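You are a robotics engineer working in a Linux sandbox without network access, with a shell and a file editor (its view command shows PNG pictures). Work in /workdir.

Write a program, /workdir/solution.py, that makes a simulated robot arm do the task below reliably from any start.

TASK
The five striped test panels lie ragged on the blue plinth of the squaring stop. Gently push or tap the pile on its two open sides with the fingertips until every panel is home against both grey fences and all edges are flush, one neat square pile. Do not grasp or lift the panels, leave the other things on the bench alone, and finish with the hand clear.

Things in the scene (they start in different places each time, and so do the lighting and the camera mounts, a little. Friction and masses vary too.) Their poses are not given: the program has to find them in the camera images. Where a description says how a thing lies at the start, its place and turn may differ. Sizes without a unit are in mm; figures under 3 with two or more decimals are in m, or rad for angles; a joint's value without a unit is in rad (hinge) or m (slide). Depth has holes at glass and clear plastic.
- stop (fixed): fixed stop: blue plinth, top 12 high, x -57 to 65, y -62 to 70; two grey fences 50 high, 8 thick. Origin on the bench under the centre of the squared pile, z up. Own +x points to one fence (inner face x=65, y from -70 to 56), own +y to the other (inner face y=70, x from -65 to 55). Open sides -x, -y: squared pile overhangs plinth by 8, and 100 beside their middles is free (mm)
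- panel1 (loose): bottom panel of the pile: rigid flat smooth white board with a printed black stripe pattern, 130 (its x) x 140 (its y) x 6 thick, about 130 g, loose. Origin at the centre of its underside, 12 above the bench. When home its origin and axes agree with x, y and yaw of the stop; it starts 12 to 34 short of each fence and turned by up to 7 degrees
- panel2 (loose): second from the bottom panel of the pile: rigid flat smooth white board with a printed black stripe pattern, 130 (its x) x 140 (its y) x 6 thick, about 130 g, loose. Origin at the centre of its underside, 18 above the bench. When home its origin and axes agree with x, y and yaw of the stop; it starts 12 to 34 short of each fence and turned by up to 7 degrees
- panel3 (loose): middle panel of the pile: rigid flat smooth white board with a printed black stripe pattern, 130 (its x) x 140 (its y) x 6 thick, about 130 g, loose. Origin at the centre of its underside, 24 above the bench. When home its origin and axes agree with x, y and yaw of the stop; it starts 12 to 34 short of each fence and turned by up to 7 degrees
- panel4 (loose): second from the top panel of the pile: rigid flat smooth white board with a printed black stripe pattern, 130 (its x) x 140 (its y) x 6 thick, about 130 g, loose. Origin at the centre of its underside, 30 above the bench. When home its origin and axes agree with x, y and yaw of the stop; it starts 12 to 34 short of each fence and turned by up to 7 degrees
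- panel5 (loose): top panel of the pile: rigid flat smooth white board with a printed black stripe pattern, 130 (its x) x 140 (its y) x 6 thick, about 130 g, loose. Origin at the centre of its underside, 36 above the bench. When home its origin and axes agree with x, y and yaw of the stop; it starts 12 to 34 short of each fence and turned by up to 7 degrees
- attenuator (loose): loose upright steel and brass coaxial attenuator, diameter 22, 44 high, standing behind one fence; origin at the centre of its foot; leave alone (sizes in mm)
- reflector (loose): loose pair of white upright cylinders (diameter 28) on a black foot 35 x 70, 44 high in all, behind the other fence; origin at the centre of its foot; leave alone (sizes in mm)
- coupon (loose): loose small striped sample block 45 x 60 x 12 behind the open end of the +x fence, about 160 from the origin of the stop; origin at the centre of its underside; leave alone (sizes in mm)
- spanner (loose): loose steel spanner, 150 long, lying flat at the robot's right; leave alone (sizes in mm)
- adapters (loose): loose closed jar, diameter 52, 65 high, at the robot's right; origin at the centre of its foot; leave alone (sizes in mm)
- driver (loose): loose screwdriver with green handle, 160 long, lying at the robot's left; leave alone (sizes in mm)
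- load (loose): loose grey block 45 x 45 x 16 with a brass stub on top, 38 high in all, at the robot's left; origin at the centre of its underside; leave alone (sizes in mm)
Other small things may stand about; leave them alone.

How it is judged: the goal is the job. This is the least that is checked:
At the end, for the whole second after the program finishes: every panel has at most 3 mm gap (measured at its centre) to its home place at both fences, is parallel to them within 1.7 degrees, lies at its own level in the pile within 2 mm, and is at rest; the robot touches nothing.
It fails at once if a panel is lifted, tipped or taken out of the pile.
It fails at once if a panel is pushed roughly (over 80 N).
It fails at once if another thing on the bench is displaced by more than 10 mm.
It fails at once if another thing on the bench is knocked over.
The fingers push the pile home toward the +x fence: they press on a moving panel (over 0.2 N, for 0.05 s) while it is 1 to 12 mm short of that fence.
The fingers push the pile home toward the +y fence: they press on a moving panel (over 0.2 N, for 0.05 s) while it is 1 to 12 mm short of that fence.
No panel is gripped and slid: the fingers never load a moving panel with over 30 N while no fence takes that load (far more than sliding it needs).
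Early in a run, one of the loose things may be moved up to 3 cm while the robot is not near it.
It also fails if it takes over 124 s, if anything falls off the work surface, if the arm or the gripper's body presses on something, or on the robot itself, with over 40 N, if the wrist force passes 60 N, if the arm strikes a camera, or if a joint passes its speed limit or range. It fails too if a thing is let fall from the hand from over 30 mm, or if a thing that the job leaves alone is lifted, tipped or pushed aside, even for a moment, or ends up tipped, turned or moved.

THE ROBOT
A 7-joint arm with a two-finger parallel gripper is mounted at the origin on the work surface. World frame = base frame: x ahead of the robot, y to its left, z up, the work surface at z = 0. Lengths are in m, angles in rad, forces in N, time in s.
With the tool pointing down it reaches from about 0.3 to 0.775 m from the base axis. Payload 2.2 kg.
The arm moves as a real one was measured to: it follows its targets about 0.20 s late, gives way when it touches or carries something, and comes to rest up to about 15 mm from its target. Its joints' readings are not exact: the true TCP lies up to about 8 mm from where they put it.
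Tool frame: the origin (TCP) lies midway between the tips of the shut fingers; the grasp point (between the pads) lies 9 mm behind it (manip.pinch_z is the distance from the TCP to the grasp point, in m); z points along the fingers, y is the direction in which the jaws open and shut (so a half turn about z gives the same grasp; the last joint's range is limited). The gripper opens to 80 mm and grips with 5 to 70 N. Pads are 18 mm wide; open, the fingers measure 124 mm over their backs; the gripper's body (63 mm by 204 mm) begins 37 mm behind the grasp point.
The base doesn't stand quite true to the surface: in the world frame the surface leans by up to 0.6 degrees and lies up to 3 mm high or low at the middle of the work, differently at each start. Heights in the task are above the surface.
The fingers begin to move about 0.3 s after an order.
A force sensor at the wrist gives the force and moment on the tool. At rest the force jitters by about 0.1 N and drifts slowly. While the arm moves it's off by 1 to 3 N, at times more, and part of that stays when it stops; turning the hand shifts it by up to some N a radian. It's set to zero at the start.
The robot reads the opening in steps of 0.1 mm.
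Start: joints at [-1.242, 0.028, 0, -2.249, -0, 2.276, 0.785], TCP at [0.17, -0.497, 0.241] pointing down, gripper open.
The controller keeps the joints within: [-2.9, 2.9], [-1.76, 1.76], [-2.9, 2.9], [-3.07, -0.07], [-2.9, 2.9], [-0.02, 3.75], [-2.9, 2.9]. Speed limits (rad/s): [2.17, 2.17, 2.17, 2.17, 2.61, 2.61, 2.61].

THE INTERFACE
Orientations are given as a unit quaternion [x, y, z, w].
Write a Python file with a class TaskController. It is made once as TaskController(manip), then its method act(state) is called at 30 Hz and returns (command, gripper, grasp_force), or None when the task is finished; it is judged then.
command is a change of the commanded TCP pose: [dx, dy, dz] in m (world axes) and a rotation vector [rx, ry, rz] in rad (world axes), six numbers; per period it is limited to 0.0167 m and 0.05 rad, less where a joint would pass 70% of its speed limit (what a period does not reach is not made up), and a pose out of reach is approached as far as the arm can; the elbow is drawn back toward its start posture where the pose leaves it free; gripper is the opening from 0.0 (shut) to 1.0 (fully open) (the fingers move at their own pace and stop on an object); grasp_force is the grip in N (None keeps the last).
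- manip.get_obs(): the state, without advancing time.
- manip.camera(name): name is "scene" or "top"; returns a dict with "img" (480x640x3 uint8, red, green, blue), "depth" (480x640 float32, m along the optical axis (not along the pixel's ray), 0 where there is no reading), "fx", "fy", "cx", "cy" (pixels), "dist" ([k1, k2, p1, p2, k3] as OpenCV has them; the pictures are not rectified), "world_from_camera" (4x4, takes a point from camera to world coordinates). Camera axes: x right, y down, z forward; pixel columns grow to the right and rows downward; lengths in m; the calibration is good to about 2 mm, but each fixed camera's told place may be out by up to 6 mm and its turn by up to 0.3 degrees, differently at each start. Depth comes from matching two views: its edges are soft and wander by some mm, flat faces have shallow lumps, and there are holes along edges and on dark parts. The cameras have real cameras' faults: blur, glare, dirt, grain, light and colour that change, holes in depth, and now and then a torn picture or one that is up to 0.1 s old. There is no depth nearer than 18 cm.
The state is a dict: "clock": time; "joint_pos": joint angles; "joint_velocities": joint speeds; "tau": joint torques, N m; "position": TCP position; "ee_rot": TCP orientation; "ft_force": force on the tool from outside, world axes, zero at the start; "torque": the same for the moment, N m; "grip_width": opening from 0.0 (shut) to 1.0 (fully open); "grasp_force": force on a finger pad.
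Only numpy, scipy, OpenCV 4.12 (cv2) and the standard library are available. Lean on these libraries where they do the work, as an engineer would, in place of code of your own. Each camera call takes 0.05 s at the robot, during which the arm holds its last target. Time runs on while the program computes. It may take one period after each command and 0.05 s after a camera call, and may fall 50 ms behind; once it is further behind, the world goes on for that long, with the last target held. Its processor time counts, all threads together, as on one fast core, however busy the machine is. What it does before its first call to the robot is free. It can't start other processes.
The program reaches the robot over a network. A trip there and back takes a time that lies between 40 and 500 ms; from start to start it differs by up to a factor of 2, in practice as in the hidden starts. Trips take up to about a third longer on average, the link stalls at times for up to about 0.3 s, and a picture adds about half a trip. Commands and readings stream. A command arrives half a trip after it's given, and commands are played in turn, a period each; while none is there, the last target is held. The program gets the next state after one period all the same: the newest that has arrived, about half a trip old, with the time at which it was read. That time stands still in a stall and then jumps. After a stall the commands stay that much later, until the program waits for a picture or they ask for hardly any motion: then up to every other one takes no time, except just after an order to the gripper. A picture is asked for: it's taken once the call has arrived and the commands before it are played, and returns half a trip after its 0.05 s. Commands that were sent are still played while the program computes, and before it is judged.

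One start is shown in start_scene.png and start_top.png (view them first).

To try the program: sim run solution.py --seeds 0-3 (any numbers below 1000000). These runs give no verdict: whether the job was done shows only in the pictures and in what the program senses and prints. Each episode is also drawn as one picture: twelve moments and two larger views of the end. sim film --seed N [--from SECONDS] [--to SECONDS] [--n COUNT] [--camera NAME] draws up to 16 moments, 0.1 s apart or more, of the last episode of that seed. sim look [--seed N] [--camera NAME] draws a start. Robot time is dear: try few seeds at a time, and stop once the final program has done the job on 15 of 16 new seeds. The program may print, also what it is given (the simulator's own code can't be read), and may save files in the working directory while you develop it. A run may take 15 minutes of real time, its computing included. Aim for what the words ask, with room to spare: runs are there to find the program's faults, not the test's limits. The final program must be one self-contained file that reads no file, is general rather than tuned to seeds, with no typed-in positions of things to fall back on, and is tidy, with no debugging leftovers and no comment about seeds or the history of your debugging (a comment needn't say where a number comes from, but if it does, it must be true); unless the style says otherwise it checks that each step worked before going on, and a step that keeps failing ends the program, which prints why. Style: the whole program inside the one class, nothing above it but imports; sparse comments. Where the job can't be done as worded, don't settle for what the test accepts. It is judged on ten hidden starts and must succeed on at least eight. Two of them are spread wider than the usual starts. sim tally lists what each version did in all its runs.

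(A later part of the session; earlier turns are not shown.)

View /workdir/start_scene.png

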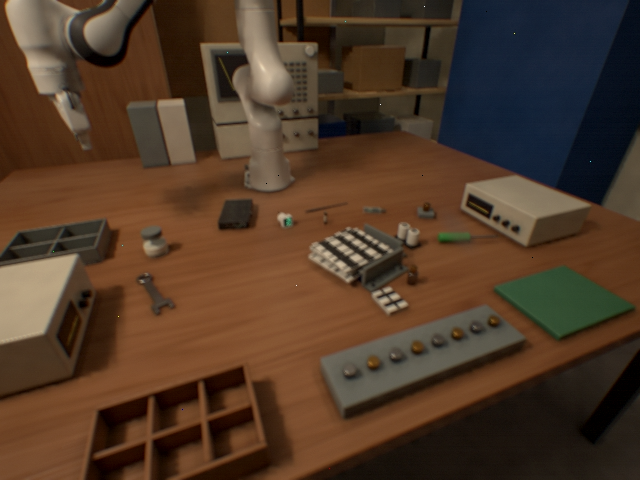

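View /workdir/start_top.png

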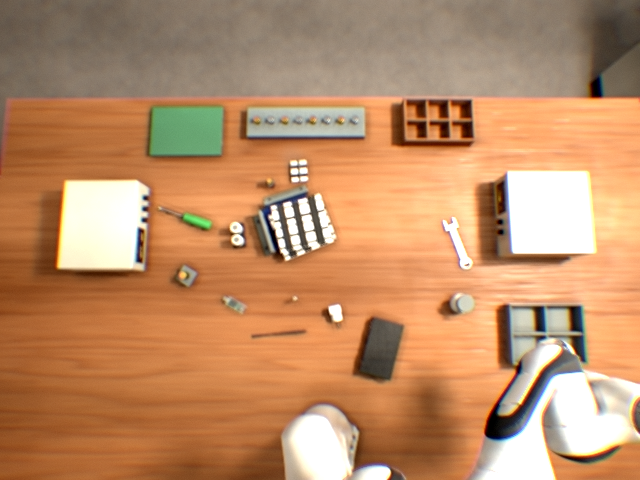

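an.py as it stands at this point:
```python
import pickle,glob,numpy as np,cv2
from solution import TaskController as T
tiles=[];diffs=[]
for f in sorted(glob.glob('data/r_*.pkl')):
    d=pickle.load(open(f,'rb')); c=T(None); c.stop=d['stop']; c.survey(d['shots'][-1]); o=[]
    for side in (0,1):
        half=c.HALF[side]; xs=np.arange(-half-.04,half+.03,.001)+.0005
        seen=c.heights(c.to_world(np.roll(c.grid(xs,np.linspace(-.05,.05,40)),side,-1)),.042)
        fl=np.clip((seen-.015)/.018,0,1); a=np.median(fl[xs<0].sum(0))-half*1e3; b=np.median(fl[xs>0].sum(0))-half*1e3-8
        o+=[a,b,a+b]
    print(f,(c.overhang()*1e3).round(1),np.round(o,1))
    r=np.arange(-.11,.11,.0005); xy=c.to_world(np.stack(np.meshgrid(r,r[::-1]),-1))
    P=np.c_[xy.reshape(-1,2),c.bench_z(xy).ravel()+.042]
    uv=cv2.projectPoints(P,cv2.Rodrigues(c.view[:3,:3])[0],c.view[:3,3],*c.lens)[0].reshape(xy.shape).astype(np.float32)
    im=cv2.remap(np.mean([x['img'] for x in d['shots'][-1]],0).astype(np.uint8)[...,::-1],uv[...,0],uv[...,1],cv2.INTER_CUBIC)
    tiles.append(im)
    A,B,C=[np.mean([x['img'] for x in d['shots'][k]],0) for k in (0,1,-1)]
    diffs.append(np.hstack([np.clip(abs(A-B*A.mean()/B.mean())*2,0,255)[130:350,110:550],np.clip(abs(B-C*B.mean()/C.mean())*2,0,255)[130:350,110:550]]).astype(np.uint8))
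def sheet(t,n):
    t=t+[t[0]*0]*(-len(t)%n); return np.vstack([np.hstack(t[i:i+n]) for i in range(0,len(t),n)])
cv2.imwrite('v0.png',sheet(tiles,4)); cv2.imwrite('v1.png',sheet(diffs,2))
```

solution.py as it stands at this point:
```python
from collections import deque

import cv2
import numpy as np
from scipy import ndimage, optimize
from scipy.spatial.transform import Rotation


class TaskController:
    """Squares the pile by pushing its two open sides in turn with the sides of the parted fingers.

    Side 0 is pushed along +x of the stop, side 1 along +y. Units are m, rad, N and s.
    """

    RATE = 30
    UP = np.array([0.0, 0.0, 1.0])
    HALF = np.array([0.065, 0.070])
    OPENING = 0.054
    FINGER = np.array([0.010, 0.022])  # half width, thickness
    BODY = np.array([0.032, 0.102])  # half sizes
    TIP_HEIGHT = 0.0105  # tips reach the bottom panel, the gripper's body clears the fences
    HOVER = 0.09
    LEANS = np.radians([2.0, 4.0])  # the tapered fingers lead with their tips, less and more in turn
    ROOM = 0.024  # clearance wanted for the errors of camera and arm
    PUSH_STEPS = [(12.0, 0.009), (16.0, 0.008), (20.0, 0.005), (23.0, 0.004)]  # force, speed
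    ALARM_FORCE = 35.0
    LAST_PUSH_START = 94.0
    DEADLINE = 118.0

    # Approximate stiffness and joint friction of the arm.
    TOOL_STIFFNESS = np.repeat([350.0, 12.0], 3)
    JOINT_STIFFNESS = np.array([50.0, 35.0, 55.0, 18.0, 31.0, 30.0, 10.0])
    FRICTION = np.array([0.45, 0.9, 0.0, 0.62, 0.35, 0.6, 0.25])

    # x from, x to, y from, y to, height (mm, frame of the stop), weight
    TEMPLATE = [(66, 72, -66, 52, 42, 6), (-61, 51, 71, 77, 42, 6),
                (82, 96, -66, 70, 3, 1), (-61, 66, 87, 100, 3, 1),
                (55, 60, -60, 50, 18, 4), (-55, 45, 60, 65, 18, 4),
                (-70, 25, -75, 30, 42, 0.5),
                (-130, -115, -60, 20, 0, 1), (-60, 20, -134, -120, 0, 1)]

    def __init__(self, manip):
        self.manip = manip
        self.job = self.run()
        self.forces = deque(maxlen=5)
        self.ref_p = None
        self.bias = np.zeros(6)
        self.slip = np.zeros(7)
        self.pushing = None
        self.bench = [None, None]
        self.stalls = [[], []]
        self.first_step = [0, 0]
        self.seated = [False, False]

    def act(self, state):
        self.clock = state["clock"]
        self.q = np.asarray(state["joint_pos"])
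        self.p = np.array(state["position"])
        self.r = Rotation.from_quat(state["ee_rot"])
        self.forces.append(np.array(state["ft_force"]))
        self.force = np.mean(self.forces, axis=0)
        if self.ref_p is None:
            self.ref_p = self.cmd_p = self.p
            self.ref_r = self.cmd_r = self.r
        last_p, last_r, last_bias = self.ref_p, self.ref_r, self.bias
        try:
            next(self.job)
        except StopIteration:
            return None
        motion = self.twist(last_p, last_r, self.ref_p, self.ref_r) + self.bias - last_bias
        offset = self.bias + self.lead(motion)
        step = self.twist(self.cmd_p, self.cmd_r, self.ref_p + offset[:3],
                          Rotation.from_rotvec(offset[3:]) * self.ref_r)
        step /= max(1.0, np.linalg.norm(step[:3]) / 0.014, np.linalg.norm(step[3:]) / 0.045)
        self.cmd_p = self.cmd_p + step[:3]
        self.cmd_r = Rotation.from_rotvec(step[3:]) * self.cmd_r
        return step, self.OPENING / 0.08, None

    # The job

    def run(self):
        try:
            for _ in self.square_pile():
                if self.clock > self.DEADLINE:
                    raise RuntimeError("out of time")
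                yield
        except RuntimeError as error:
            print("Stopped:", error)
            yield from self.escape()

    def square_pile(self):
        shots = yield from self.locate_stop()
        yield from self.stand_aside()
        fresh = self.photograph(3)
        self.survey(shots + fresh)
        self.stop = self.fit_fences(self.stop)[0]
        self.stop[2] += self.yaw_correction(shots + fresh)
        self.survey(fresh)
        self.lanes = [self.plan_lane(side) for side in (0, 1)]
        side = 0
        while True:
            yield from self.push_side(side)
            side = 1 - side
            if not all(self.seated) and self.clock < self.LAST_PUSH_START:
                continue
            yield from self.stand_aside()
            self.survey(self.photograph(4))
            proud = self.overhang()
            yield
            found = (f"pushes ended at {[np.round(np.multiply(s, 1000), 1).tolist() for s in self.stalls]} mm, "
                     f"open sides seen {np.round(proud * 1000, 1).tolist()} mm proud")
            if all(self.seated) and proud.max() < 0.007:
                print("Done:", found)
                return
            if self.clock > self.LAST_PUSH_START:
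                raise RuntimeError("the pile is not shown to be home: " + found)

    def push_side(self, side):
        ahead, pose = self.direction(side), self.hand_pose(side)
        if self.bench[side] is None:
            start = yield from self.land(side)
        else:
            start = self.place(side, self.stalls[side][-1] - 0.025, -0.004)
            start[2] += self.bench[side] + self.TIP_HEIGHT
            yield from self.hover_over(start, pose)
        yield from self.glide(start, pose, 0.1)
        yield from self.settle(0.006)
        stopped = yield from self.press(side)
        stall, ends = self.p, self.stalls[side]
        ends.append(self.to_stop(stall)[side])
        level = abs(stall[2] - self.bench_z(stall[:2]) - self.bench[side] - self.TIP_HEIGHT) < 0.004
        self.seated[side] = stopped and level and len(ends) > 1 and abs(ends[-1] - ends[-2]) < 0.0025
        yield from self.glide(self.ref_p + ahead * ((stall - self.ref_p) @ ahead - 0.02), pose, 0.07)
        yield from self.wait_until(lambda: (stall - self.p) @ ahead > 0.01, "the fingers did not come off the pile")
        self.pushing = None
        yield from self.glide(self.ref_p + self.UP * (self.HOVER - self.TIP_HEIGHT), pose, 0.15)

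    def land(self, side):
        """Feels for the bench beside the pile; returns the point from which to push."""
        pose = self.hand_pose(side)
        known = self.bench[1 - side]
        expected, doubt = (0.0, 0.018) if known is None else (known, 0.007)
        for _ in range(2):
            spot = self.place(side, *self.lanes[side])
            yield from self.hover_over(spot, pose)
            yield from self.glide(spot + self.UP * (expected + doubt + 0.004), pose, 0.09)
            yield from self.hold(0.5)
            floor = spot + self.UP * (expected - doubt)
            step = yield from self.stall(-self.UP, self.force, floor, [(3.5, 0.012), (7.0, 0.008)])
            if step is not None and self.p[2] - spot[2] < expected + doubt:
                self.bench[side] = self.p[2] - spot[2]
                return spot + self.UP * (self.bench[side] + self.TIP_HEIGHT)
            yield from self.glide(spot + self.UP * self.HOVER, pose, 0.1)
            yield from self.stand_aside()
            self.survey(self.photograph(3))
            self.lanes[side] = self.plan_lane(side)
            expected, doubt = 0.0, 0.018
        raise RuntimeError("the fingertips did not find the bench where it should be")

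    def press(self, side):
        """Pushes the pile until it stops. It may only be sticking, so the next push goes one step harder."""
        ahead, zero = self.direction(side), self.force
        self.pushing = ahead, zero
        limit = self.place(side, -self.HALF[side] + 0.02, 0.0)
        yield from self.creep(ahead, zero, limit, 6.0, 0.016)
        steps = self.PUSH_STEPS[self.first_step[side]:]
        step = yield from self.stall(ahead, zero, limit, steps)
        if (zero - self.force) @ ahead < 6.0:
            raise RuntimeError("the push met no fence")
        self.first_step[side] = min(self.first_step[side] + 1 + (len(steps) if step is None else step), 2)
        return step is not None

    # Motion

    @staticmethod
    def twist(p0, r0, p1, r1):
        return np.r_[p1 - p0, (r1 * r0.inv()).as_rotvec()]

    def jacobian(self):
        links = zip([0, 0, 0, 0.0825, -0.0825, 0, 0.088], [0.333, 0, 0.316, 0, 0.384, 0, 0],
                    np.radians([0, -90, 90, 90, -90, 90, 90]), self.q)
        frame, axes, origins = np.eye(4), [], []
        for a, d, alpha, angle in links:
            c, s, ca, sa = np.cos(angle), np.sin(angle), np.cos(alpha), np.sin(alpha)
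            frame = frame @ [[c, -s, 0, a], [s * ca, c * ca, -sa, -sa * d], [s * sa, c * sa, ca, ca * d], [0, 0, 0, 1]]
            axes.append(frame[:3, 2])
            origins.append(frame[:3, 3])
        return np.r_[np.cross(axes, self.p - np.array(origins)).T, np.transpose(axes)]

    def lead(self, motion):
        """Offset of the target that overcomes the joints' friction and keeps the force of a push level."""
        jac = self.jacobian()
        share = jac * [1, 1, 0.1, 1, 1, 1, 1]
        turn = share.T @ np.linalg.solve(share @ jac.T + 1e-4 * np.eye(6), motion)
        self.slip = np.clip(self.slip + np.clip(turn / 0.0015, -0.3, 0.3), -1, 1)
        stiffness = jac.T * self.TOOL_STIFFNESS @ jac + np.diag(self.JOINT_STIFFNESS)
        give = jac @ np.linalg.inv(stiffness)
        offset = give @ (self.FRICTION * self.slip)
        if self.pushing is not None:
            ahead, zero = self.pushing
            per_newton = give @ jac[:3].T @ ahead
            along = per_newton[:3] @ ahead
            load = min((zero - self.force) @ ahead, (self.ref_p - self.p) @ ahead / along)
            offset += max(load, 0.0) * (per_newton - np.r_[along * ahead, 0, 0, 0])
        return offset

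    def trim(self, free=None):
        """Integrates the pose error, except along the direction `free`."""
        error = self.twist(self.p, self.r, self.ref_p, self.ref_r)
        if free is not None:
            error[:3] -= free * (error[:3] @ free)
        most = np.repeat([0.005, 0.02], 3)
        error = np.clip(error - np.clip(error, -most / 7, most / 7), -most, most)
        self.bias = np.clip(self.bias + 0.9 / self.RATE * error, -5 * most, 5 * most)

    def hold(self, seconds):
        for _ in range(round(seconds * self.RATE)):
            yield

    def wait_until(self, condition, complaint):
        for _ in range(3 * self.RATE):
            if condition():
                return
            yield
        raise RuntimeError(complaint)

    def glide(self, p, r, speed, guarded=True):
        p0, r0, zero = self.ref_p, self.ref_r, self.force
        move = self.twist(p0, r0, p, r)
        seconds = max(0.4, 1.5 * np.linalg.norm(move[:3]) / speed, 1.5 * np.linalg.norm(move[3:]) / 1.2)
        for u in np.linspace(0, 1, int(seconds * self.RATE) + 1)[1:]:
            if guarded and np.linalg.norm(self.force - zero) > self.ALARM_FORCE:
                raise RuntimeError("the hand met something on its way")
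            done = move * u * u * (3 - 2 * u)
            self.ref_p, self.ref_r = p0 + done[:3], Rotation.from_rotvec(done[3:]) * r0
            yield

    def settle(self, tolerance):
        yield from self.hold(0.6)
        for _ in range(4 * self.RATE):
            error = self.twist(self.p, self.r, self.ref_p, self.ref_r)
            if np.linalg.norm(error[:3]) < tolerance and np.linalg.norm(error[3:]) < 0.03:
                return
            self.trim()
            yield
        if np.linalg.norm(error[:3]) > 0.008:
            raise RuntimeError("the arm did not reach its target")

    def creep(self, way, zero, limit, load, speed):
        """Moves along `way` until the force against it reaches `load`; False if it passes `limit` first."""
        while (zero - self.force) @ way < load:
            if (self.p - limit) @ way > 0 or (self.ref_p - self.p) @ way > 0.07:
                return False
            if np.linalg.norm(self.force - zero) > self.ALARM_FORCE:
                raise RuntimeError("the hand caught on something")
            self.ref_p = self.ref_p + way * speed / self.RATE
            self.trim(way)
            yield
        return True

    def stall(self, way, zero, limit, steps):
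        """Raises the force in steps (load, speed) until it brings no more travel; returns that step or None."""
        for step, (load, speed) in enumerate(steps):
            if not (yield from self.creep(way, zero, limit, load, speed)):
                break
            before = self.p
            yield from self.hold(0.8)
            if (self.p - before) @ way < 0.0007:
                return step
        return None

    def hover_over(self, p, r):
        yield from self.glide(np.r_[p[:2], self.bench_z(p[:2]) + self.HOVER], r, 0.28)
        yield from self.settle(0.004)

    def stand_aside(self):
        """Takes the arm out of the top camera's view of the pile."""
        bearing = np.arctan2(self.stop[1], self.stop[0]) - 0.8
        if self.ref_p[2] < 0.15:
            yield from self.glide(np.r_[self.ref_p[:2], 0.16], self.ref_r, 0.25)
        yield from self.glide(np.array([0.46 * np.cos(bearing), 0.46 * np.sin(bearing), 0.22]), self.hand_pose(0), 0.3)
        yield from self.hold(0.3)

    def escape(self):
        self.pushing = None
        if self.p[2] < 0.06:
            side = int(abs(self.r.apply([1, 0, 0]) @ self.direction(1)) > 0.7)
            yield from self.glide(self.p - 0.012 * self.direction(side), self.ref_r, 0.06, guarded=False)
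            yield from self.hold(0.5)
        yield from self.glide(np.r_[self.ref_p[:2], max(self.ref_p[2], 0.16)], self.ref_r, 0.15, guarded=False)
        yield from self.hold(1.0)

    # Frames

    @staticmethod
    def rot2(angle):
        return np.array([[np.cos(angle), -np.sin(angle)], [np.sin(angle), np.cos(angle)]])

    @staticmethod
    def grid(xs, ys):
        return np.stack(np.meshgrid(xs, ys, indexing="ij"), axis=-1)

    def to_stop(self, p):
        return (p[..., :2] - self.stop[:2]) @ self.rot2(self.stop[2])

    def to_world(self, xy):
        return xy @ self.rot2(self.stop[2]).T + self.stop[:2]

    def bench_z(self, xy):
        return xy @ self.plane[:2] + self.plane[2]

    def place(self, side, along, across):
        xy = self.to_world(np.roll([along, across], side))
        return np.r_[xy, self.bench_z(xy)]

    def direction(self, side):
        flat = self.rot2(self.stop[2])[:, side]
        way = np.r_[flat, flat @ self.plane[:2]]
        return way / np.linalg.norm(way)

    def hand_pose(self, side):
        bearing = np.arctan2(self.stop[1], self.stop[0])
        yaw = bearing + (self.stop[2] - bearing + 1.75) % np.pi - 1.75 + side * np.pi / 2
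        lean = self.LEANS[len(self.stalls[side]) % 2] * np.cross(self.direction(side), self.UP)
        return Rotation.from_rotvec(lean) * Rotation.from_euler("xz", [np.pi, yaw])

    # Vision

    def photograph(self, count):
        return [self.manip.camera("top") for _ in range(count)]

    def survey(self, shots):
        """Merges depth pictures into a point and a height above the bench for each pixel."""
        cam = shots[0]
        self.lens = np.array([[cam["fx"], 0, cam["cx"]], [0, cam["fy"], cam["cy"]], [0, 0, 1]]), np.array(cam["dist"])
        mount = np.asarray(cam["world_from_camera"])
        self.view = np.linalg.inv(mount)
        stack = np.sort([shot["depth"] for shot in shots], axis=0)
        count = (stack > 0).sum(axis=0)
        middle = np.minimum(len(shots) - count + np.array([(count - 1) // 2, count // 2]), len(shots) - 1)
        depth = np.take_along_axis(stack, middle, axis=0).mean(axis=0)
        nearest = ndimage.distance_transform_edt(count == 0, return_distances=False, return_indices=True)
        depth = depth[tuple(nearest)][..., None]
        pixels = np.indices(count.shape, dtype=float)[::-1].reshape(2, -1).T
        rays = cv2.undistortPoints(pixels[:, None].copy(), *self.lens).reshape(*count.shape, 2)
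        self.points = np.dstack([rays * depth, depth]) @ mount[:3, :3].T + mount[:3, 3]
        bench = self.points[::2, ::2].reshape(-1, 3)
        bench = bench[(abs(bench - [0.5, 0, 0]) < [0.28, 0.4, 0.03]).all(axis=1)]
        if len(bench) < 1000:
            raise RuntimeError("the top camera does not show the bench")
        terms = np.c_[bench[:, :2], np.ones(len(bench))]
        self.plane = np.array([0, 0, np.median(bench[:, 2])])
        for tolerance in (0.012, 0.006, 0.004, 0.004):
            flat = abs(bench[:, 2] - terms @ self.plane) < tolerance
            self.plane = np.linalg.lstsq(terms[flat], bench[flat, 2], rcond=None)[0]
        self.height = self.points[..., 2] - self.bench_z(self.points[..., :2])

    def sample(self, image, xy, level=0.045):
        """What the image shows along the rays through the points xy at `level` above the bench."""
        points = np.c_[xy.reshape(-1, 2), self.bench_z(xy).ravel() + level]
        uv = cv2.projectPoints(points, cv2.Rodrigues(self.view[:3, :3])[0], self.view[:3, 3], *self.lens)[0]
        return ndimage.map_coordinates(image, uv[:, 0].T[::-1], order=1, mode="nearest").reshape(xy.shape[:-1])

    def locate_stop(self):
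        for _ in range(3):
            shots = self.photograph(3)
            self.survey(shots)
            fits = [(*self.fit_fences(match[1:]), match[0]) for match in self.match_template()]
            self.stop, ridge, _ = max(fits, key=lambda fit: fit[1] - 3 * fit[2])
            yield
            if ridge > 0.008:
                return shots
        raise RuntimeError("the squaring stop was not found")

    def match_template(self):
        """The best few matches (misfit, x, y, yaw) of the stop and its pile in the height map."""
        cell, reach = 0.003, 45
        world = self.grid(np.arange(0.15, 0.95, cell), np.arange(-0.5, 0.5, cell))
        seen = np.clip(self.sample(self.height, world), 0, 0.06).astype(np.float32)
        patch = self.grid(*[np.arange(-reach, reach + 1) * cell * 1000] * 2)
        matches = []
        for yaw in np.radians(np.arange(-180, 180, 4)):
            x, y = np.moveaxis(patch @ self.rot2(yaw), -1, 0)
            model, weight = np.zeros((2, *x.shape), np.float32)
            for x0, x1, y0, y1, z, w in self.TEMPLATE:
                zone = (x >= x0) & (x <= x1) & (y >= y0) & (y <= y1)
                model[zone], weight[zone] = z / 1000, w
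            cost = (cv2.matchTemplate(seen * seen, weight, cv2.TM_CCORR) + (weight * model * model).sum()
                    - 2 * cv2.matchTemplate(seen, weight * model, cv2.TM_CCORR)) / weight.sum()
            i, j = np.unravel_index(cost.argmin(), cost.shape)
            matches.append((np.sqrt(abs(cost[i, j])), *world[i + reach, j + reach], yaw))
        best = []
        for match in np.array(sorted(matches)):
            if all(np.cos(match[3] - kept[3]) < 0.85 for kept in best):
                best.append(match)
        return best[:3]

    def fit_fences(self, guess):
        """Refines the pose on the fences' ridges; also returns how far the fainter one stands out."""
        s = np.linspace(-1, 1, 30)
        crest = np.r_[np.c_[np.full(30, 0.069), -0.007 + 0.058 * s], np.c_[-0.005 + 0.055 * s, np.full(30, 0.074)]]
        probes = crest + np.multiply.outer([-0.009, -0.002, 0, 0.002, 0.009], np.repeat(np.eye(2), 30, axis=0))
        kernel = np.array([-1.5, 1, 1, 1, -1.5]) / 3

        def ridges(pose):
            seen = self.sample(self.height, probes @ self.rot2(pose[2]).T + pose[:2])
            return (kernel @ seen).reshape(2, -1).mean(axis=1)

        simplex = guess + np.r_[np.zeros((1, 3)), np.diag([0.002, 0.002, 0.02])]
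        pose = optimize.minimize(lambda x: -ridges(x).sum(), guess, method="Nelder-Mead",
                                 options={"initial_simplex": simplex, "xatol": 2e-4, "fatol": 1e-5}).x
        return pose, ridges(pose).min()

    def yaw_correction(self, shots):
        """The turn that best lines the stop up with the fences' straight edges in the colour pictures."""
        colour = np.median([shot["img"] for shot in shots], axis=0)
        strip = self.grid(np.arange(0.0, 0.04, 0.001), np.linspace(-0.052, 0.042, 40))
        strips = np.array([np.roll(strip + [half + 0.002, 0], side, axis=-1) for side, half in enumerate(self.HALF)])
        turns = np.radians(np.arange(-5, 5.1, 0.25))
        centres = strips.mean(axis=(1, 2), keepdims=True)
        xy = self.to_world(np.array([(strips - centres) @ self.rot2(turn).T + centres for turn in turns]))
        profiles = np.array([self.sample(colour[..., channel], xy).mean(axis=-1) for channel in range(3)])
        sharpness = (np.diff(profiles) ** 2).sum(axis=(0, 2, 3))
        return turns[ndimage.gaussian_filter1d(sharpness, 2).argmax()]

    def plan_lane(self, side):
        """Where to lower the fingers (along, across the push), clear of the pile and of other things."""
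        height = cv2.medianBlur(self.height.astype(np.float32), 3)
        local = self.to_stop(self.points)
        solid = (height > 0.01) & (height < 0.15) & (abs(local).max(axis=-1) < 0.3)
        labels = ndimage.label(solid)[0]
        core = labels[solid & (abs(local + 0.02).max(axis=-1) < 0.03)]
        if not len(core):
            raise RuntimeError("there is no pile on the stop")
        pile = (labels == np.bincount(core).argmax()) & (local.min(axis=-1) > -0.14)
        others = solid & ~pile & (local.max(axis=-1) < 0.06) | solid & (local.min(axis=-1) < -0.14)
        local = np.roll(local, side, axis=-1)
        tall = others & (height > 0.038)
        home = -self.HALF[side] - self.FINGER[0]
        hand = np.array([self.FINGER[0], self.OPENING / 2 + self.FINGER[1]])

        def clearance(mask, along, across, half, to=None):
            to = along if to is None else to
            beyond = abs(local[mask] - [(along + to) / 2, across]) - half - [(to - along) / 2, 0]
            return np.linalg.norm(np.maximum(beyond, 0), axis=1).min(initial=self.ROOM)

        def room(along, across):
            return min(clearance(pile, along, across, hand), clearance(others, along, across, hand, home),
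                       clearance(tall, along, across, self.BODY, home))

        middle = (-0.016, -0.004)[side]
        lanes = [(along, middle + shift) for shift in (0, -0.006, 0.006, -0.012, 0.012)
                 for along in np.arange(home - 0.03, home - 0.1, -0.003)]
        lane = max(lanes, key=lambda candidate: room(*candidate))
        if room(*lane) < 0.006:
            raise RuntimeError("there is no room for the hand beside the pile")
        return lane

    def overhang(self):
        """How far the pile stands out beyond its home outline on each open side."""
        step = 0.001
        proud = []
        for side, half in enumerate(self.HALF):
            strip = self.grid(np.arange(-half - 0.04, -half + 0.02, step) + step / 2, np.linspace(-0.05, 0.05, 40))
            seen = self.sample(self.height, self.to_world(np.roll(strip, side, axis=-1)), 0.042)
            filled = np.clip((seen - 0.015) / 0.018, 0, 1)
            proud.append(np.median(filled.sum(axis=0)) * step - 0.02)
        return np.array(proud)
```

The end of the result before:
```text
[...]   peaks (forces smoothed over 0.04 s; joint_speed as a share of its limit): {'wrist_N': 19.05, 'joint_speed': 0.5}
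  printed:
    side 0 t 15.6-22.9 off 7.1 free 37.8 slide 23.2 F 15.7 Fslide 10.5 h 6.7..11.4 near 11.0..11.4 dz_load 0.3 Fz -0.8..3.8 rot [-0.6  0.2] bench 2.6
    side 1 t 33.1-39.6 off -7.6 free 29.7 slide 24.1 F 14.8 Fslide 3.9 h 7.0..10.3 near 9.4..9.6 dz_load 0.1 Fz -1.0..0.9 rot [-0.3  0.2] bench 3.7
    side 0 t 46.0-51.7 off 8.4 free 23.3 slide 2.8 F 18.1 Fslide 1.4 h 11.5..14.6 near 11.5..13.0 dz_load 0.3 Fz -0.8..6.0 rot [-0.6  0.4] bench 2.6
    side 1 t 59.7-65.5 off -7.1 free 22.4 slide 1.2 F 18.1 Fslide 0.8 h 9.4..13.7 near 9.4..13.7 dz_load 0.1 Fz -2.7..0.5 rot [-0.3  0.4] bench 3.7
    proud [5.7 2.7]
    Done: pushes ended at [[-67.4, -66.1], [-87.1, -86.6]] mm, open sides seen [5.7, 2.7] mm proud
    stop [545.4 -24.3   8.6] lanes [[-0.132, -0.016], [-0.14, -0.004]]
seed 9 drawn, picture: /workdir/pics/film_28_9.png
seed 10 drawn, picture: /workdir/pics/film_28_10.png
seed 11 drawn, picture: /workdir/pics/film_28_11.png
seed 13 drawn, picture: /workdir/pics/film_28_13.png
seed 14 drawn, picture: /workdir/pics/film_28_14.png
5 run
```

```bash
cd /workdir; cat > an.py <<'E'
import pickle,glob,numpy as np,cv2
from solution import TaskController as T
tiles=[]
for f in sorted(glob.glob('data/r_*.pkl')):
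    d=pickle.load(open(f,'rb')); c=T(None); c.stop=d['stop']; L=d['log']
    Q=np.array([l[9] for l in L]); t=np.array([l[1] for l in L]); v=abs(Q[4:]-Q[:-4])/np.maximum(t[4:]-t[:-4],.12)[:,None]/([2.17]*4+[2.61]*3)
    print(f,v.max(0).round(2),t[v.max(1).argmax()],'qmin',Q.min(0).round(2),'qmax',Q.max(0).round(2),'bias',abs(np.array([l[6] for l in L])).max(0).round(3))
    for end in d['shots'][2:]:
        o=[]
        for e in end: c.survey([e]); o.append((c.overhang()*1e3).round(1).tolist())
        print('  ',o)
        r=np.arange(-.11,.11,.0005); xy=c.to_world(np.stack(np.meshgrid(r,r[::-1]),-1)); I=np.mean([x['img'] for x in end],0)
        im=np.dstack([c.sample(I[...,k],xy,.042) for k in (2,1,0)]).astype(np.uint8)
        g=lambda x,y:(int((x+110)*2),int((110-y)*2))
        cv2.rectangle(im,g(-65,-70),g(65,70),(0,255,0),1); tiles.append(im)
t=tiles+[tiles[0]*0]*(-len(tiles)%3); cv2.imwrite('v0.png',np.vstack([np.hstack(t[i:i+3]) for i in range(0,len(t),3)]))
E
python3 an.py
```

View /workdir/v0.png

```text
data/r_4663.pkl [0.21 0.29 0.22 0.26 0.23 0.23 0.68] 52.225 qmin [-1.24 -0.3  -0.46 -2.88 -0.43  2.28 -0.4 ] qmax [ 0.07  0.39  0.6  -2.25  0.26  3.11  2.18] bias [0.002 0.003 0.002 0.008 0.008 0.015]
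   [[7.4, -0.1], [8.4, 0.1], [5.8, -1.0], [7.3, 0.4]]
   [[2.6, 2.4], [3.1, 2.6], [4.2, 2.7], [5.8, 5.6]]
data/r_4774.pkl [0.19 0.28 0.23 0.17 0.29 0.23 0.69] 54.3167 qmin [-1.24 -0.25 -0.17 -2.88 -0.41  2.28 -0.47] qmax [ 0.4   0.37  0.7  -2.25  0.32  3.11  2.14] bias [0.002 0.001 0.002 0.007 0.007 0.01 ]
   [[0.9, 1.6], [-0.1, 0.3], [1.5, 1.6], [1.2, 0.5]]
data/r_4911.pkl [0.16 0.18 0.14 0.17 0.07 0.15 0.49] 27.8167 qmin [-1.24 -0.14 -0.17 -2.82 -0.05  2.28 -1.32] qmax [-0.24  0.6   0.33 -2.15  0.15  3.13  0.79] bias [0.003 0.003 0.004 0.011 0.025 0.012]
   [[-1.8, 0.6], [2.0, -0.7], [-2.0, -0.8], [0.7, 0.6]]
data/r_5454.pkl [0.16 0.21 0.13 0.17 0.15 0.15 0.5 ] 26.575 qmin [-1.24 -0.13 -0.19 -2.73 -0.07  2.28 -1.25] qmax [ 0.05  0.65  0.34 -2.04  0.14  3.06  0.79] bias [0.003 0.001 0.004 0.01  0.021 0.015]
   [[4.3, 3.0], [7.6, 1.7], [5.8, 3.5], [6.1, 3.1]]
data/r_5865.pkl [0.22 0.2  0.14 0.22 0.16 0.16 0.57] 24.7167 qmin [-1.24 -0.15 -0.2  -2.69 -0.24  2.28 -0.29] qmax [ 0.16  0.55  0.4  -2.22  0.09  2.91  1.84] bias [0.004 0.005 0.002 0.005 0.016 0.025]
   [[2.9, 5.3], [3.4, 4.1], [3.0, 5.9], [1.6, 5.4]]
```

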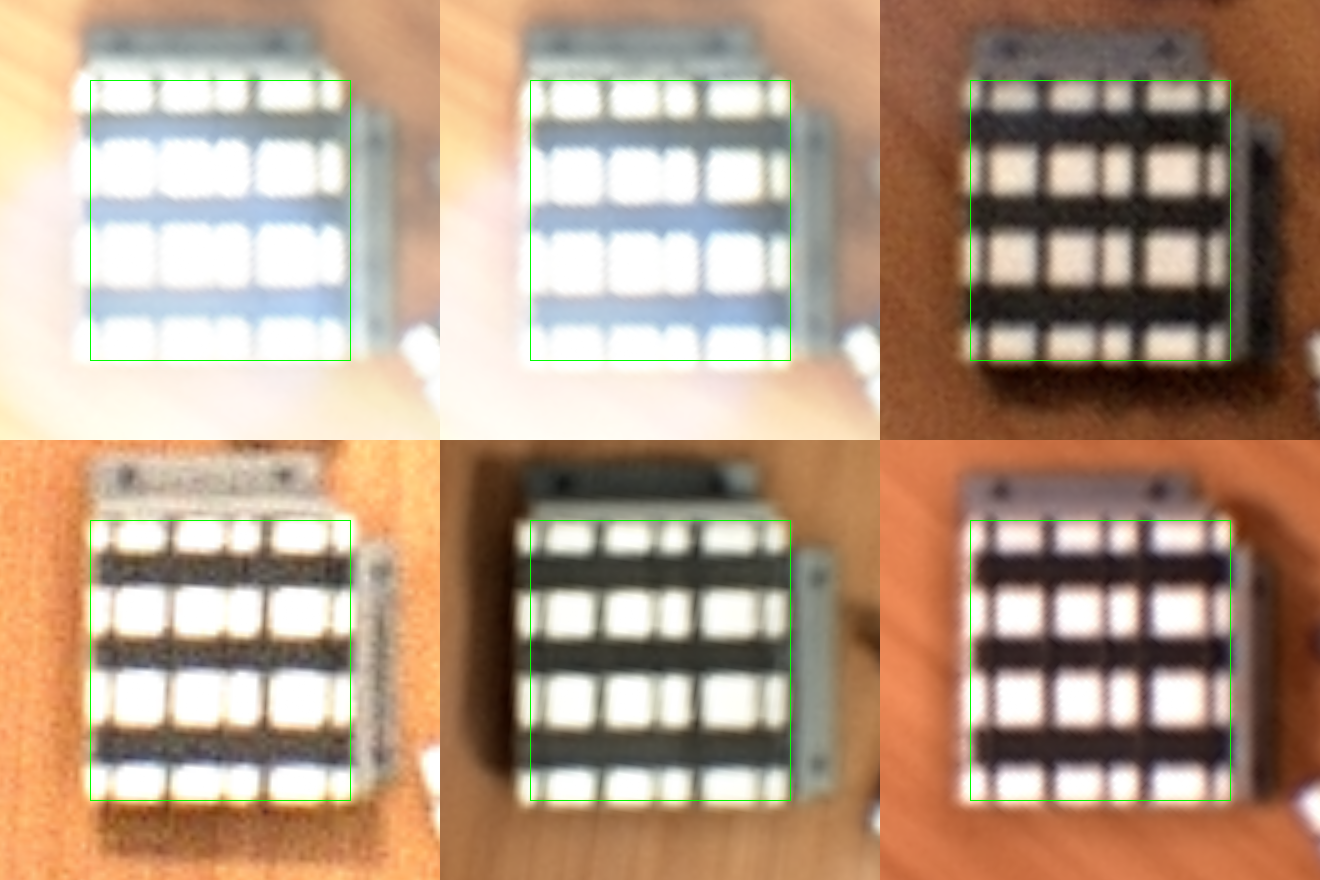

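```bash
cd /workdir; python3 - <<'E'
s=open('solution.py').read()
def rep(a,b):
    global s
    assert s.count(a)==1,a; s=s.replace(a,b)
rep("np.linalg.norm(move[3:]) / 1.2)","np.linalg.norm(move[3:]) / 1.0)")
rep("proud.max() < 0.007","proud.max() < 0.008")
rep('''            return min(clearance(pile, along, across, hand), clearance(others, along, across, hand, home),
                       clearance(tall, along, across, self.BODY, home))''','''            reach = np.linalg.norm(self.place(side, along, across)[:2]) - self.NEAREST + self.ROOM
            return min(clearance(pile, along, across, hand), clearance(others, along, across, hand, home),
                       clearance(tall, along, across, self.BODY, home), reach)''')
rep("    HOVER = 0.09\n","    HOVER = 0.09\n    NEAREST = 0.3\n")
rep("others = solid & ~pile & (local.max(axis=-1) < 0.06) | solid & (local.min(axis=-1) < -0.14)","others = solid & ~pile")
rep("(labels == np.bincount(core).argmax()) & (local.min(axis=-1) > -0.14)","(local.min(axis=-1) > -0.14) & ((labels == np.bincount(core).argmax()) | (local.min(axis=-1) > -0.08))")
rep("        pile = (local","        pile = (local")
s=s.replace('''        pile = (local.min(axis=-1) > -0.14) & ((labels == np.bincount(core).argmax()) | (local.min(axis=-1) > -0.08))
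''','''        beyond_open = -local.min(axis=-1)
        pile = solid & (beyond_open < 0.08) | (labels == np.bincount(core).argmax()) & (beyond_open < 0.14)
''')
open('solution.py','w').write(s)
E
cat solution.py; python3 - <<'E'
import pickle,glob,numpy as np
from solution import TaskController as T
for f in sorted(glob.glob('data/r_*.pkl')):
    d=pickle.load(open(f,'rb')); c=T(None); c.stop=d['stop']; c.survey(d['shots'][1]); print(np.round([c.plan_lane(0),c.plan_lane(1)],3).tolist())
E
```

```text
from collections import deque

import cv2
import numpy as np
from scipy import ndimage, optimize
from scipy.spatial.transform import Rotation


class TaskController:
    """Squares the pile by pushing its two open sides in turn with the sides of the parted fingers.

    Side 0 is pushed along +x of the stop, side 1 along +y. Units are m, rad, N and s.
    """

    RATE = 30
    UP = np.array([0.0, 0.0, 1.0])
    HALF = np.array([0.065, 0.070])
    OPENING = 0.054
    FINGER = np.array([0.010, 0.022])  # half width, thickness
    BODY = np.array([0.032, 0.102])  # half sizes
    TIP_HEIGHT = 0.0105  # tips reach the bottom panel, the gripper's body clears the fences
    HOVER = 0.09
    NEAREST = 0.3
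    LEANS = np.radians([2.0, 4.0])  # the tapered fingers lead with their tips, less and more in turn
    ROOM = 0.024  # clearance wanted for the errors of camera and arm
    PUSH_STEPS = [(12.0, 0.009), (16.0, 0.008), (20.0, 0.005), (23.0, 0.004)]  # force, speed
    ALARM_FORCE = 35.0
    LAST_PUSH_START = 94.0
    DEADLINE = 118.0

    # Approximate stiffness and joint friction of the arm.
    TOOL_STIFFNESS = np.repeat([350.0, 12.0], 3)
    JOINT_STIFFNESS = np.array([50.0, 35.0, 55.0, 18.0, 31.0, 30.0, 10.0])
    FRICTION = np.array([0.45, 0.9, 0.0, 0.62, 0.35, 0.6, 0.25])

    # x from, x to, y from, y to, height (mm, frame of the stop), weight
    TEMPLATE = [(66, 72, -66, 52, 42, 6), (-61, 51, 71, 77, 42, 6),
                (82, 96, -66, 70, 3, 1), (-61, 66, 87, 100, 3, 1),
                (55, 60, -60, 50, 18, 4), (-55, 45, 60, 65, 18, 4),
                (-70, 25, -75, 30, 42, 0.5),
                (-130, -115, -60, 20, 0, 1), (-60, 20, -134, -120, 0, 1)]

    def __init__(self, manip):
        self.manip = manip
        self.job = self.run()
        self.forces = deque(maxlen=5)
        self.ref_p = None
        self.bias = np.zeros(6)
        self.slip = np.zeros(7)
        self.pushing = None
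        self.bench = [None, None]
        self.stalls = [[], []]
        self.first_step = [0, 0]
        self.seated = [False, False]

    def act(self, state):
        self.clock = state["clock"]
        self.q = np.asarray(state["joint_pos"])
        self.p = np.array(state["position"])
        self.r = Rotation.from_quat(state["ee_rot"])
        self.forces.append(np.array(state["ft_force"]))
        self.force = np.mean(self.forces, axis=0)
        if self.ref_p is None:
            self.ref_p = self.cmd_p = self.p
            self.ref_r = self.cmd_r = self.r
        last_p, last_r, last_bias = self.ref_p, self.ref_r, self.bias
        try:
            next(self.job)
        except StopIteration:
            return None
        motion = self.twist(last_p, last_r, self.ref_p, self.ref_r) + self.bias - last_bias
        offset = self.bias + self.lead(motion)
        step = self.twist(self.cmd_p, self.cmd_r, self.ref_p + offset[:3],
                          Rotation.from_rotvec(offset[3:]) * self.ref_r)
        step /= max(1.0, np.linalg.norm(step[:3]) / 0.014, np.linalg.norm(step[3:]) / 0.045)
        self.cmd_p = self.cmd_p + step[:3]
        self.cmd_r = Rotation.from_rotvec(step[3:]) * self.cmd_r
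        return step, self.OPENING / 0.08, None

    # The job

    def run(self):
        try:
            for _ in self.square_pile():
                if self.clock > self.DEADLINE:
                    raise RuntimeError("out of time")
                yield
        except RuntimeError as error:
            print("Stopped:", error)
            yield from self.escape()

    def square_pile(self):
        shots = yield from self.locate_stop()
        yield from self.stand_aside()
        fresh = self.photograph(3)
        self.survey(shots + fresh)
        self.stop = self.fit_fences(self.stop)[0]
        self.stop[2] += self.yaw_correction(shots + fresh)
        self.survey(fresh)
        self.lanes = [self.plan_lane(side) for side in (0, 1)]
        side = 0
        while True:
            yield from self.push_side(side)
            side = 1 - side
            if not all(self.seated) and self.clock < self.LAST_PUSH_START:
                continue
            yield from self.stand_aside()
            self.survey(self.photograph(4))
            proud = self.overhang()
            yield
            found = (f"pushes ended at {[np.round(np.multiply(s, 1000), 1).tolist() for s in self.stalls]} mm, "
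                     f"open sides seen {np.round(proud * 1000, 1).tolist()} mm proud")
            if all(self.seated) and proud.max() < 0.008:
                print("Done:", found)
                return
            if self.clock > self.LAST_PUSH_START:
                raise RuntimeError("the pile is not shown to be home: " + found)

    def push_side(self, side):
        ahead, pose = self.direction(side), self.hand_pose(side)
        if self.bench[side] is None:
            start = yield from self.land(side)
        else:
            start = self.place(side, self.stalls[side][-1] - 0.025, -0.004)
            start[2] += self.bench[side] + self.TIP_HEIGHT
            yield from self.hover_over(start, pose)
        yield from self.glide(start, pose, 0.1)
        yield from self.settle(0.006)
        stopped = yield from self.press(side)
        stall, ends = self.p, self.stalls[side]
        ends.append(self.to_stop(stall)[side])
        level = abs(stall[2] - self.bench_z(stall[:2]) - self.bench[side] - self.TIP_HEIGHT) < 0.004
        self.seated[side] = stopped and level and len(ends) > 1 and abs(ends[-1] - ends[-2]) < 0.0025
        yield from self.glide(self.ref_p + ahead * ((stall - self.ref_p) @ ahead - 0.02), pose, 0.07)
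        yield from self.wait_until(lambda: (stall - self.p) @ ahead > 0.01, "the fingers did not come off the pile")
        self.pushing = None
        yield from self.glide(self.ref_p + self.UP * (self.HOVER - self.TIP_HEIGHT), pose, 0.15)

    def land(self, side):
        """Feels for the bench beside the pile; returns the point from which to push."""
        pose = self.hand_pose(side)
        known = self.bench[1 - side]
        expected, doubt = (0.0, 0.018) if known is None else (known, 0.007)
        for _ in range(2):
            spot = self.place(side, *self.lanes[side])
            yield from self.hover_over(spot, pose)
            yield from self.glide(spot + self.UP * (expected + doubt + 0.004), pose, 0.09)
            yield from self.hold(0.5)
            floor = spot + self.UP * (expected - doubt)
            step = yield from self.stall(-self.UP, self.force, floor, [(3.5, 0.012), (7.0, 0.008)])
            if step is not None and self.p[2] - spot[2] < expected + doubt:
                self.bench[side] = self.p[2] - spot[2]
                return spot + self.UP * (self.bench[side] + self.TIP_HEIGHT)
            yield from self.glide(spot + self.UP * self.HOVER, pose, 0.1)
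            yield from self.stand_aside()
            self.survey(self.photograph(3))
            self.lanes[side] = self.plan_lane(side)
            expected, doubt = 0.0, 0.018
        raise RuntimeError("the fingertips did not find the bench where it should be")

    def press(self, side):
        """Pushes the pile until it stops. It may only be sticking, so the next push goes one step harder."""
        ahead, zero = self.direction(side), self.force
        self.pushing = ahead, zero
        limit = self.place(side, -self.HALF[side] + 0.02, 0.0)
        yield from self.creep(ahead, zero, limit, 6.0, 0.016)
        steps = self.PUSH_STEPS[self.first_step[side]:]
        step = yield from self.stall(ahead, zero, limit, steps)
        if (zero - self.force) @ ahead < 6.0:
            raise RuntimeError("the push met no fence")
        self.first_step[side] = min(self.first_step[side] + 1 + (len(steps) if step is None else step), 2)
        return step is not None

    # Motion

    @staticmethod
    def twist(p0, r0, p1, r1):
        return np.r_[p1 - p0, (r1 * r0.inv()).as_rotvec()]

    def jacobian(self):
        links = zip([0, 0, 0, 0.0825, -0.0825, 0, 0.088], [0.333, 0, 0.316, 0, 0.384, 0, 0],
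                    np.radians([0, -90, 90, 90, -90, 90, 90]), self.q)
        frame, axes, origins = np.eye(4), [], []
        for a, d, alpha, angle in links:
            c, s, ca, sa = np.cos(angle), np.sin(angle), np.cos(alpha), np.sin(alpha)
            frame = frame @ [[c, -s, 0, a], [s * ca, c * ca, -sa, -sa * d], [s * sa, c * sa, ca, ca * d], [0, 0, 0, 1]]
            axes.append(frame[:3, 2])
            origins.append(frame[:3, 3])
        return np.r_[np.cross(axes, self.p - np.array(origins)).T, np.transpose(axes)]

    def lead(self, motion):
        """Offset of the target that overcomes the joints' friction and keeps the force of a push level."""
        jac = self.jacobian()
        share = jac * [1, 1, 0.1, 1, 1, 1, 1]
        turn = share.T @ np.linalg.solve(share @ jac.T + 1e-4 * np.eye(6), motion)
        self.slip = np.clip(self.slip + np.clip(turn / 0.0015, -0.3, 0.3), -1, 1)
        stiffness = jac.T * self.TOOL_STIFFNESS @ jac + np.diag(self.JOINT_STIFFNESS)
        give = jac @ np.linalg.inv(stiffness)
        offset = give @ (self.FRICTION * self.slip)
        if self.pushing is not None:
            ahead, zero = self.pushing
            per_newton = give @ jac[:3].T @ ahead
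            along = per_newton[:3] @ ahead
            load = min((zero - self.force) @ ahead, (self.ref_p - self.p) @ ahead / along)
            offset += max(load, 0.0) * (per_newton - np.r_[along * ahead, 0, 0, 0])
        return offset

    def trim(self, free=None):
        """Integrates the pose error, except along the direction `free`."""
        error = self.twist(self.p, self.r, self.ref_p, self.ref_r)
        if free is not None:
            error[:3] -= free * (error[:3] @ free)
        most = np.repeat([0.005, 0.02], 3)
        error = np.clip(error - np.clip(error, -most / 7, most / 7), -most, most)
        self.bias = np.clip(self.bias + 0.9 / self.RATE * error, -5 * most, 5 * most)

    def hold(self, seconds):
        for _ in range(round(seconds * self.RATE)):
            yield

    def wait_until(self, condition, complaint):
        for _ in range(3 * self.RATE):
            if condition():
                return
            yield
        raise RuntimeError(complaint)

    def glide(self, p, r, speed, guarded=True):
        p0, r0, zero = self.ref_p, self.ref_r, self.force
        move = self.twist(p0, r0, p, r)
        seconds = max(0.4, 1.5 * np.linalg.norm(move[:3]) / speed, 1.5 * np.linalg.norm(move[3:]) / 1.0)
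        for u in np.linspace(0, 1, int(seconds * self.RATE) + 1)[1:]:
            if guarded and np.linalg.norm(self.force - zero) > self.ALARM_FORCE:
                raise RuntimeError("the hand met something on its way")
            done = move * u * u * (3 - 2 * u)
            self.ref_p, self.ref_r = p0 + done[:3], Rotation.from_rotvec(done[3:]) * r0
            yield

    def settle(self, tolerance):
        yield from self.hold(0.6)
        for _ in range(4 * self.RATE):
            error = self.twist(self.p, self.r, self.ref_p, self.ref_r)
            if np.linalg.norm(error[:3]) < tolerance and np.linalg.norm(error[3:]) < 0.03:
                return
            self.trim()
            yield
        if np.linalg.norm(error[:3]) > 0.008:
            raise RuntimeError("the arm did not reach its target")

    def creep(self, way, zero, limit, load, speed):
        """Moves along `way` until the force against it reaches `load`; False if it passes `limit` first."""
        while (zero - self.force) @ way < load:
            if (self.p - limit) @ way > 0 or (self.ref_p - self.p) @ way > 0.07:
                return False
            if np.linalg.norm(self.force - zero) > self.ALARM_FORCE:
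                raise RuntimeError("the hand caught on something")
            self.ref_p = self.ref_p + way * speed / self.RATE
            self.trim(way)
            yield
        return True

    def stall(self, way, zero, limit, steps):
        """Raises the force in steps (load, speed) until it brings no more travel; returns that step or None."""
        for step, (load, speed) in enumerate(steps):
            if not (yield from self.creep(way, zero, limit, load, speed)):
                break
            before = self.p
            yield from self.hold(0.8)
            if (self.p - before) @ way < 0.0007:
                return step
        return None

    def hover_over(self, p, r):
        yield from self.glide(np.r_[p[:2], self.bench_z(p[:2]) + self.HOVER], r, 0.28)
        yield from self.settle(0.004)

    def stand_aside(self):
        """Takes the arm out of the top camera's view of the pile."""
        bearing = np.arctan2(self.stop[1], self.stop[0]) - 0.8
        if self.ref_p[2] < 0.15:
            yield from self.glide(np.r_[self.ref_p[:2], 0.16], self.ref_r, 0.25)
        yield from self.glide(np.array([0.46 * np.cos(bearing), 0.46 * np.sin(bearing), 0.22]), self.hand_pose(0), 0.3)
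        yield from self.hold(0.3)

    def escape(self):
        self.pushing = None
        if self.p[2] < 0.06:
            side = int(abs(self.r.apply([1, 0, 0]) @ self.direction(1)) > 0.7)
            yield from self.glide(self.p - 0.012 * self.direction(side), self.ref_r, 0.06, guarded=False)
            yield from self.hold(0.5)
        yield from self.glide(np.r_[self.ref_p[:2], max(self.ref_p[2], 0.16)], self.ref_r, 0.15, guarded=False)
        yield from self.hold(1.0)

    # Frames

    @staticmethod
    def rot2(angle):
        return np.array([[np.cos(angle), -np.sin(angle)], [np.sin(angle), np.cos(angle)]])

    @staticmethod
    def grid(xs, ys):
        return np.stack(np.meshgrid(xs, ys, indexing="ij"), axis=-1)

    def to_stop(self, p):
        return (p[..., :2] - self.stop[:2]) @ self.rot2(self.stop[2])

    def to_world(self, xy):
        return xy @ self.rot2(self.stop[2]).T + self.stop[:2]

    def bench_z(self, xy):
        return xy @ self.plane[:2] + self.plane[2]

    def place(self, side, along, across):
        xy = self.to_world(np.roll([along, across], side))
        return np.r_[xy, self.bench_z(xy)]

    def direction(self, side):
        flat = self.rot2(self.stop[2])[:, side]
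        way = np.r_[flat, flat @ self.plane[:2]]
        return way / np.linalg.norm(way)

    def hand_pose(self, side):
        bearing = np.arctan2(self.stop[1], self.stop[0])
        yaw = bearing + (self.stop[2] - bearing + 1.75) % np.pi - 1.75 + side * np.pi / 2
        lean = self.LEANS[len(self.stalls[side]) % 2] * np.cross(self.direction(side), self.UP)
        return Rotation.from_rotvec(lean) * Rotation.from_euler("xz", [np.pi, yaw])

    # Vision

    def photograph(self, count):
        return [self.manip.camera("top") for _ in range(count)]

    def survey(self, shots):
        """Merges depth pictures into a point and a height above the bench for each pixel."""
        cam = shots[0]
        self.lens = np.array([[cam["fx"], 0, cam["cx"]], [0, cam["fy"], cam["cy"]], [0, 0, 1]]), np.array(cam["dist"])
        mount = np.asarray(cam["world_from_camera"])
        self.view = np.linalg.inv(mount)
        stack = np.sort([shot["depth"] for shot in shots], axis=0)
        count = (stack > 0).sum(axis=0)
        middle = np.minimum(len(shots) - count + np.array([(count - 1) // 2, count // 2]), len(shots) - 1)
        depth = np.take_along_axis(stack, middle, axis=0).mean(axis=0)
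        nearest = ndimage.distance_transform_edt(count == 0, return_distances=False, return_indices=True)
        depth = depth[tuple(nearest)][..., None]
        pixels = np.indices(count.shape, dtype=float)[::-1].reshape(2, -1).T
        rays = cv2.undistortPoints(pixels[:, None].copy(), *self.lens).reshape(*count.shape, 2)
        self.points = np.dstack([rays * depth, depth]) @ mount[:3, :3].T + mount[:3, 3]
        bench = self.points[::2, ::2].reshape(-1, 3)
        bench = bench[(abs(bench - [0.5, 0, 0]) < [0.28, 0.4, 0.03]).all(axis=1)]
        if len(bench) < 1000:
            raise RuntimeError("the top camera does not show the bench")
        terms = np.c_[bench[:, :2], np.ones(len(bench))]
        self.plane = np.array([0, 0, np.median(bench[:, 2])])
        for tolerance in (0.012, 0.006, 0.004, 0.004):
            flat = abs(bench[:, 2] - terms @ self.plane) < tolerance
            self.plane = np.linalg.lstsq(terms[flat], bench[flat, 2], rcond=None)[0]
        self.height = self.points[..., 2] - self.bench_z(self.points[..., :2])

    def sample(self, image, xy, level=0.045):
        """What the image shows along the rays through the points xy at `level` above the bench."""
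        points = np.c_[xy.reshape(-1, 2), self.bench_z(xy).ravel() + level]
        uv = cv2.projectPoints(points, cv2.Rodrigues(self.view[:3, :3])[0], self.view[:3, 3], *self.lens)[0]
        return ndimage.map_coordinates(image, uv[:, 0].T[::-1], order=1, mode="nearest").reshape(xy.shape[:-1])

    def locate_stop(self):
        for _ in range(3):
            shots = self.photograph(3)
            self.survey(shots)
            fits = [(*self.fit_fences(match[1:]), match[0]) for match in self.match_template()]
            self.stop, ridge, _ = max(fits, key=lambda fit: fit[1] - 3 * fit[2])
            yield
            if ridge > 0.008:
                return shots
        raise RuntimeError("the squaring stop was not found")

    def match_template(self):
        """The best few matches (misfit, x, y, yaw) of the stop and its pile in the height map."""
        cell, reach = 0.003, 45
        world = self.grid(np.arange(0.15, 0.95, cell), np.arange(-0.5, 0.5, cell))
        seen = np.clip(self.sample(self.height, world), 0, 0.06).astype(np.float32)
        patch = self.grid(*[np.arange(-reach, reach + 1) * cell * 1000] * 2)
        matches = []
        for yaw in np.radians(np.arange(-180, 180, 4)):
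            x, y = np.moveaxis(patch @ self.rot2(yaw), -1, 0)
            model, weight = np.zeros((2, *x.shape), np.float32)
            for x0, x1, y0, y1, z, w in self.TEMPLATE:
                zone = (x >= x0) & (x <= x1) & (y >= y0) & (y <= y1)
                model[zone], weight[zone] = z / 1000, w
            cost = (cv2.matchTemplate(seen * seen, weight, cv2.TM_CCORR) + (weight * model * model).sum()
                    - 2 * cv2.matchTemplate(seen, weight * model, cv2.TM_CCORR)) / weight.sum()
            i, j = np.unravel_index(cost.argmin(), cost.shape)
            matches.append((np.sqrt(abs(cost[i, j])), *world[i + reach, j + reach], yaw))
        best = []
        for match in np.array(sorted(matches)):
            if all(np.cos(match[3] - kept[3]) < 0.85 for kept in best):
                best.append(match)
        return best[:3]

    def fit_fences(self, guess):
        """Refines the pose on the fences' ridges; also returns how far the fainter one stands out."""
        s = np.linspace(-1, 1, 30)
        crest = np.r_[np.c_[np.full(30, 0.069), -0.007 + 0.058 * s], np.c_[-0.005 + 0.055 * s, np.full(30, 0.074)]]
        probes = crest + np.multiply.outer([-0.009, -0.002, 0, 0.002, 0.009], np.repeat(np.eye(2), 30, axis=0))
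        kernel = np.array([-1.5, 1, 1, 1, -1.5]) / 3

        def ridges(pose):
            seen = self.sample(self.height, probes @ self.rot2(pose[2]).T + pose[:2])
            return (kernel @ seen).reshape(2, -1).mean(axis=1)

        simplex = guess + np.r_[np.zeros((1, 3)), np.diag([0.002, 0.002, 0.02])]
        pose = optimize.minimize(lambda x: -ridges(x).sum(), guess, method="Nelder-Mead",
                                 options={"initial_simplex": simplex, "xatol": 2e-4, "fatol": 1e-5}).x
        return pose, ridges(pose).min()

    def yaw_correction(self, shots):
        """The turn that best lines the stop up with the fences' straight edges in the colour pictures."""
        colour = np.median([shot["img"] for shot in shots], axis=0)
        strip = self.grid(np.arange(0.0, 0.04, 0.001), np.linspace(-0.052, 0.042, 40))
        strips = np.array([np.roll(strip + [half + 0.002, 0], side, axis=-1) for side, half in enumerate(self.HALF)])
        turns = np.radians(np.arange(-5, 5.1, 0.25))
        centres = strips.mean(axis=(1, 2), keepdims=True)
        xy = self.to_world(np.array([(strips - centres) @ self.rot2(turn).T + centres for turn in turns]))
        profiles = np.array([self.sample(colour[..., channel], xy).mean(axis=-1) for channel in range(3)])
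        sharpness = (np.diff(profiles) ** 2).sum(axis=(0, 2, 3))
        return turns[ndimage.gaussian_filter1d(sharpness, 2).argmax()]

    def plan_lane(self, side):
        """Where to lower the fingers (along, across the push), clear of the pile and of other things."""
        height = cv2.medianBlur(self.height.astype(np.float32), 3)
        local = self.to_stop(self.points)
        solid = (height > 0.01) & (height < 0.15) & (abs(local).max(axis=-1) < 0.3)
        labels = ndimage.label(solid)[0]
        core = labels[solid & (abs(local + 0.02).max(axis=-1) < 0.03)]
        if not len(core):
            raise RuntimeError("there is no pile on the stop")
        beyond_open = -local.min(axis=-1)
        pile = solid & (beyond_open < 0.08) | (labels == np.bincount(core).argmax()) & (beyond_open < 0.14)
        others = solid & ~pile
        local = np.roll(local, side, axis=-1)
        tall = others & (height > 0.038)
        home = -self.HALF[side] - self.FINGER[0]
        hand = np.array([self.FINGER[0], self.OPENING / 2 + self.FINGER[1]])

        def clearance(mask, along, across, half, to=None):
            to = along if to is None else to
            beyond = abs(local[mask] - [(along + to) / 2, across]) - half - [(to - along) / 2, 0]
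            return np.linalg.norm(np.maximum(beyond, 0), axis=1).min(initial=self.ROOM)

        def room(along, across):
            reach = np.linalg.norm(self.place(side, along, across)[:2]) - self.NEAREST + self.ROOM
            return min(clearance(pile, along, across, hand), clearance(others, along, across, hand, home),
                       clearance(tall, along, across, self.BODY, home), reach)

        middle = (-0.016, -0.004)[side]
        lanes = [(along, middle + shift) for shift in (0, -0.006, 0.006, -0.012, 0.012)
                 for along in np.arange(home - 0.03, home - 0.1, -0.003)]
        lane = max(lanes, key=lambda candidate: room(*candidate))
        if room(*lane) < 0.006:
            raise RuntimeError("there is no room for the hand beside the pile")
        return lane

    def overhang(self):
        """How far the pile stands out beyond its home outline on each open side."""
        step = 0.001
        proud = []
        for side, half in enumerate(self.HALF):
            strip = self.grid(np.arange(-half - 0.04, -half + 0.02, step) + step / 2, np.linspace(-0.05, 0.05, 40))
            seen = self.sample(self.height, self.to_world(np.roll(strip, side, axis=-1)), 0.042)
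            filled = np.clip((seen - 0.015) / 0.018, 0, 1)
            proud.append(np.median(filled.sum(axis=0)) * step - 0.02)
        return np.array(proud)
[[-0.141, -0.016], [-0.137, -0.004]]
[[-0.138, -0.016], [-0.143, -0.004]]
[[-0.135, -0.016], [-0.137, -0.004]]
[[-0.132, -0.016], [-0.14, -0.004]]
[[-0.135, -0.016], [-0.14, -0.004]]
```

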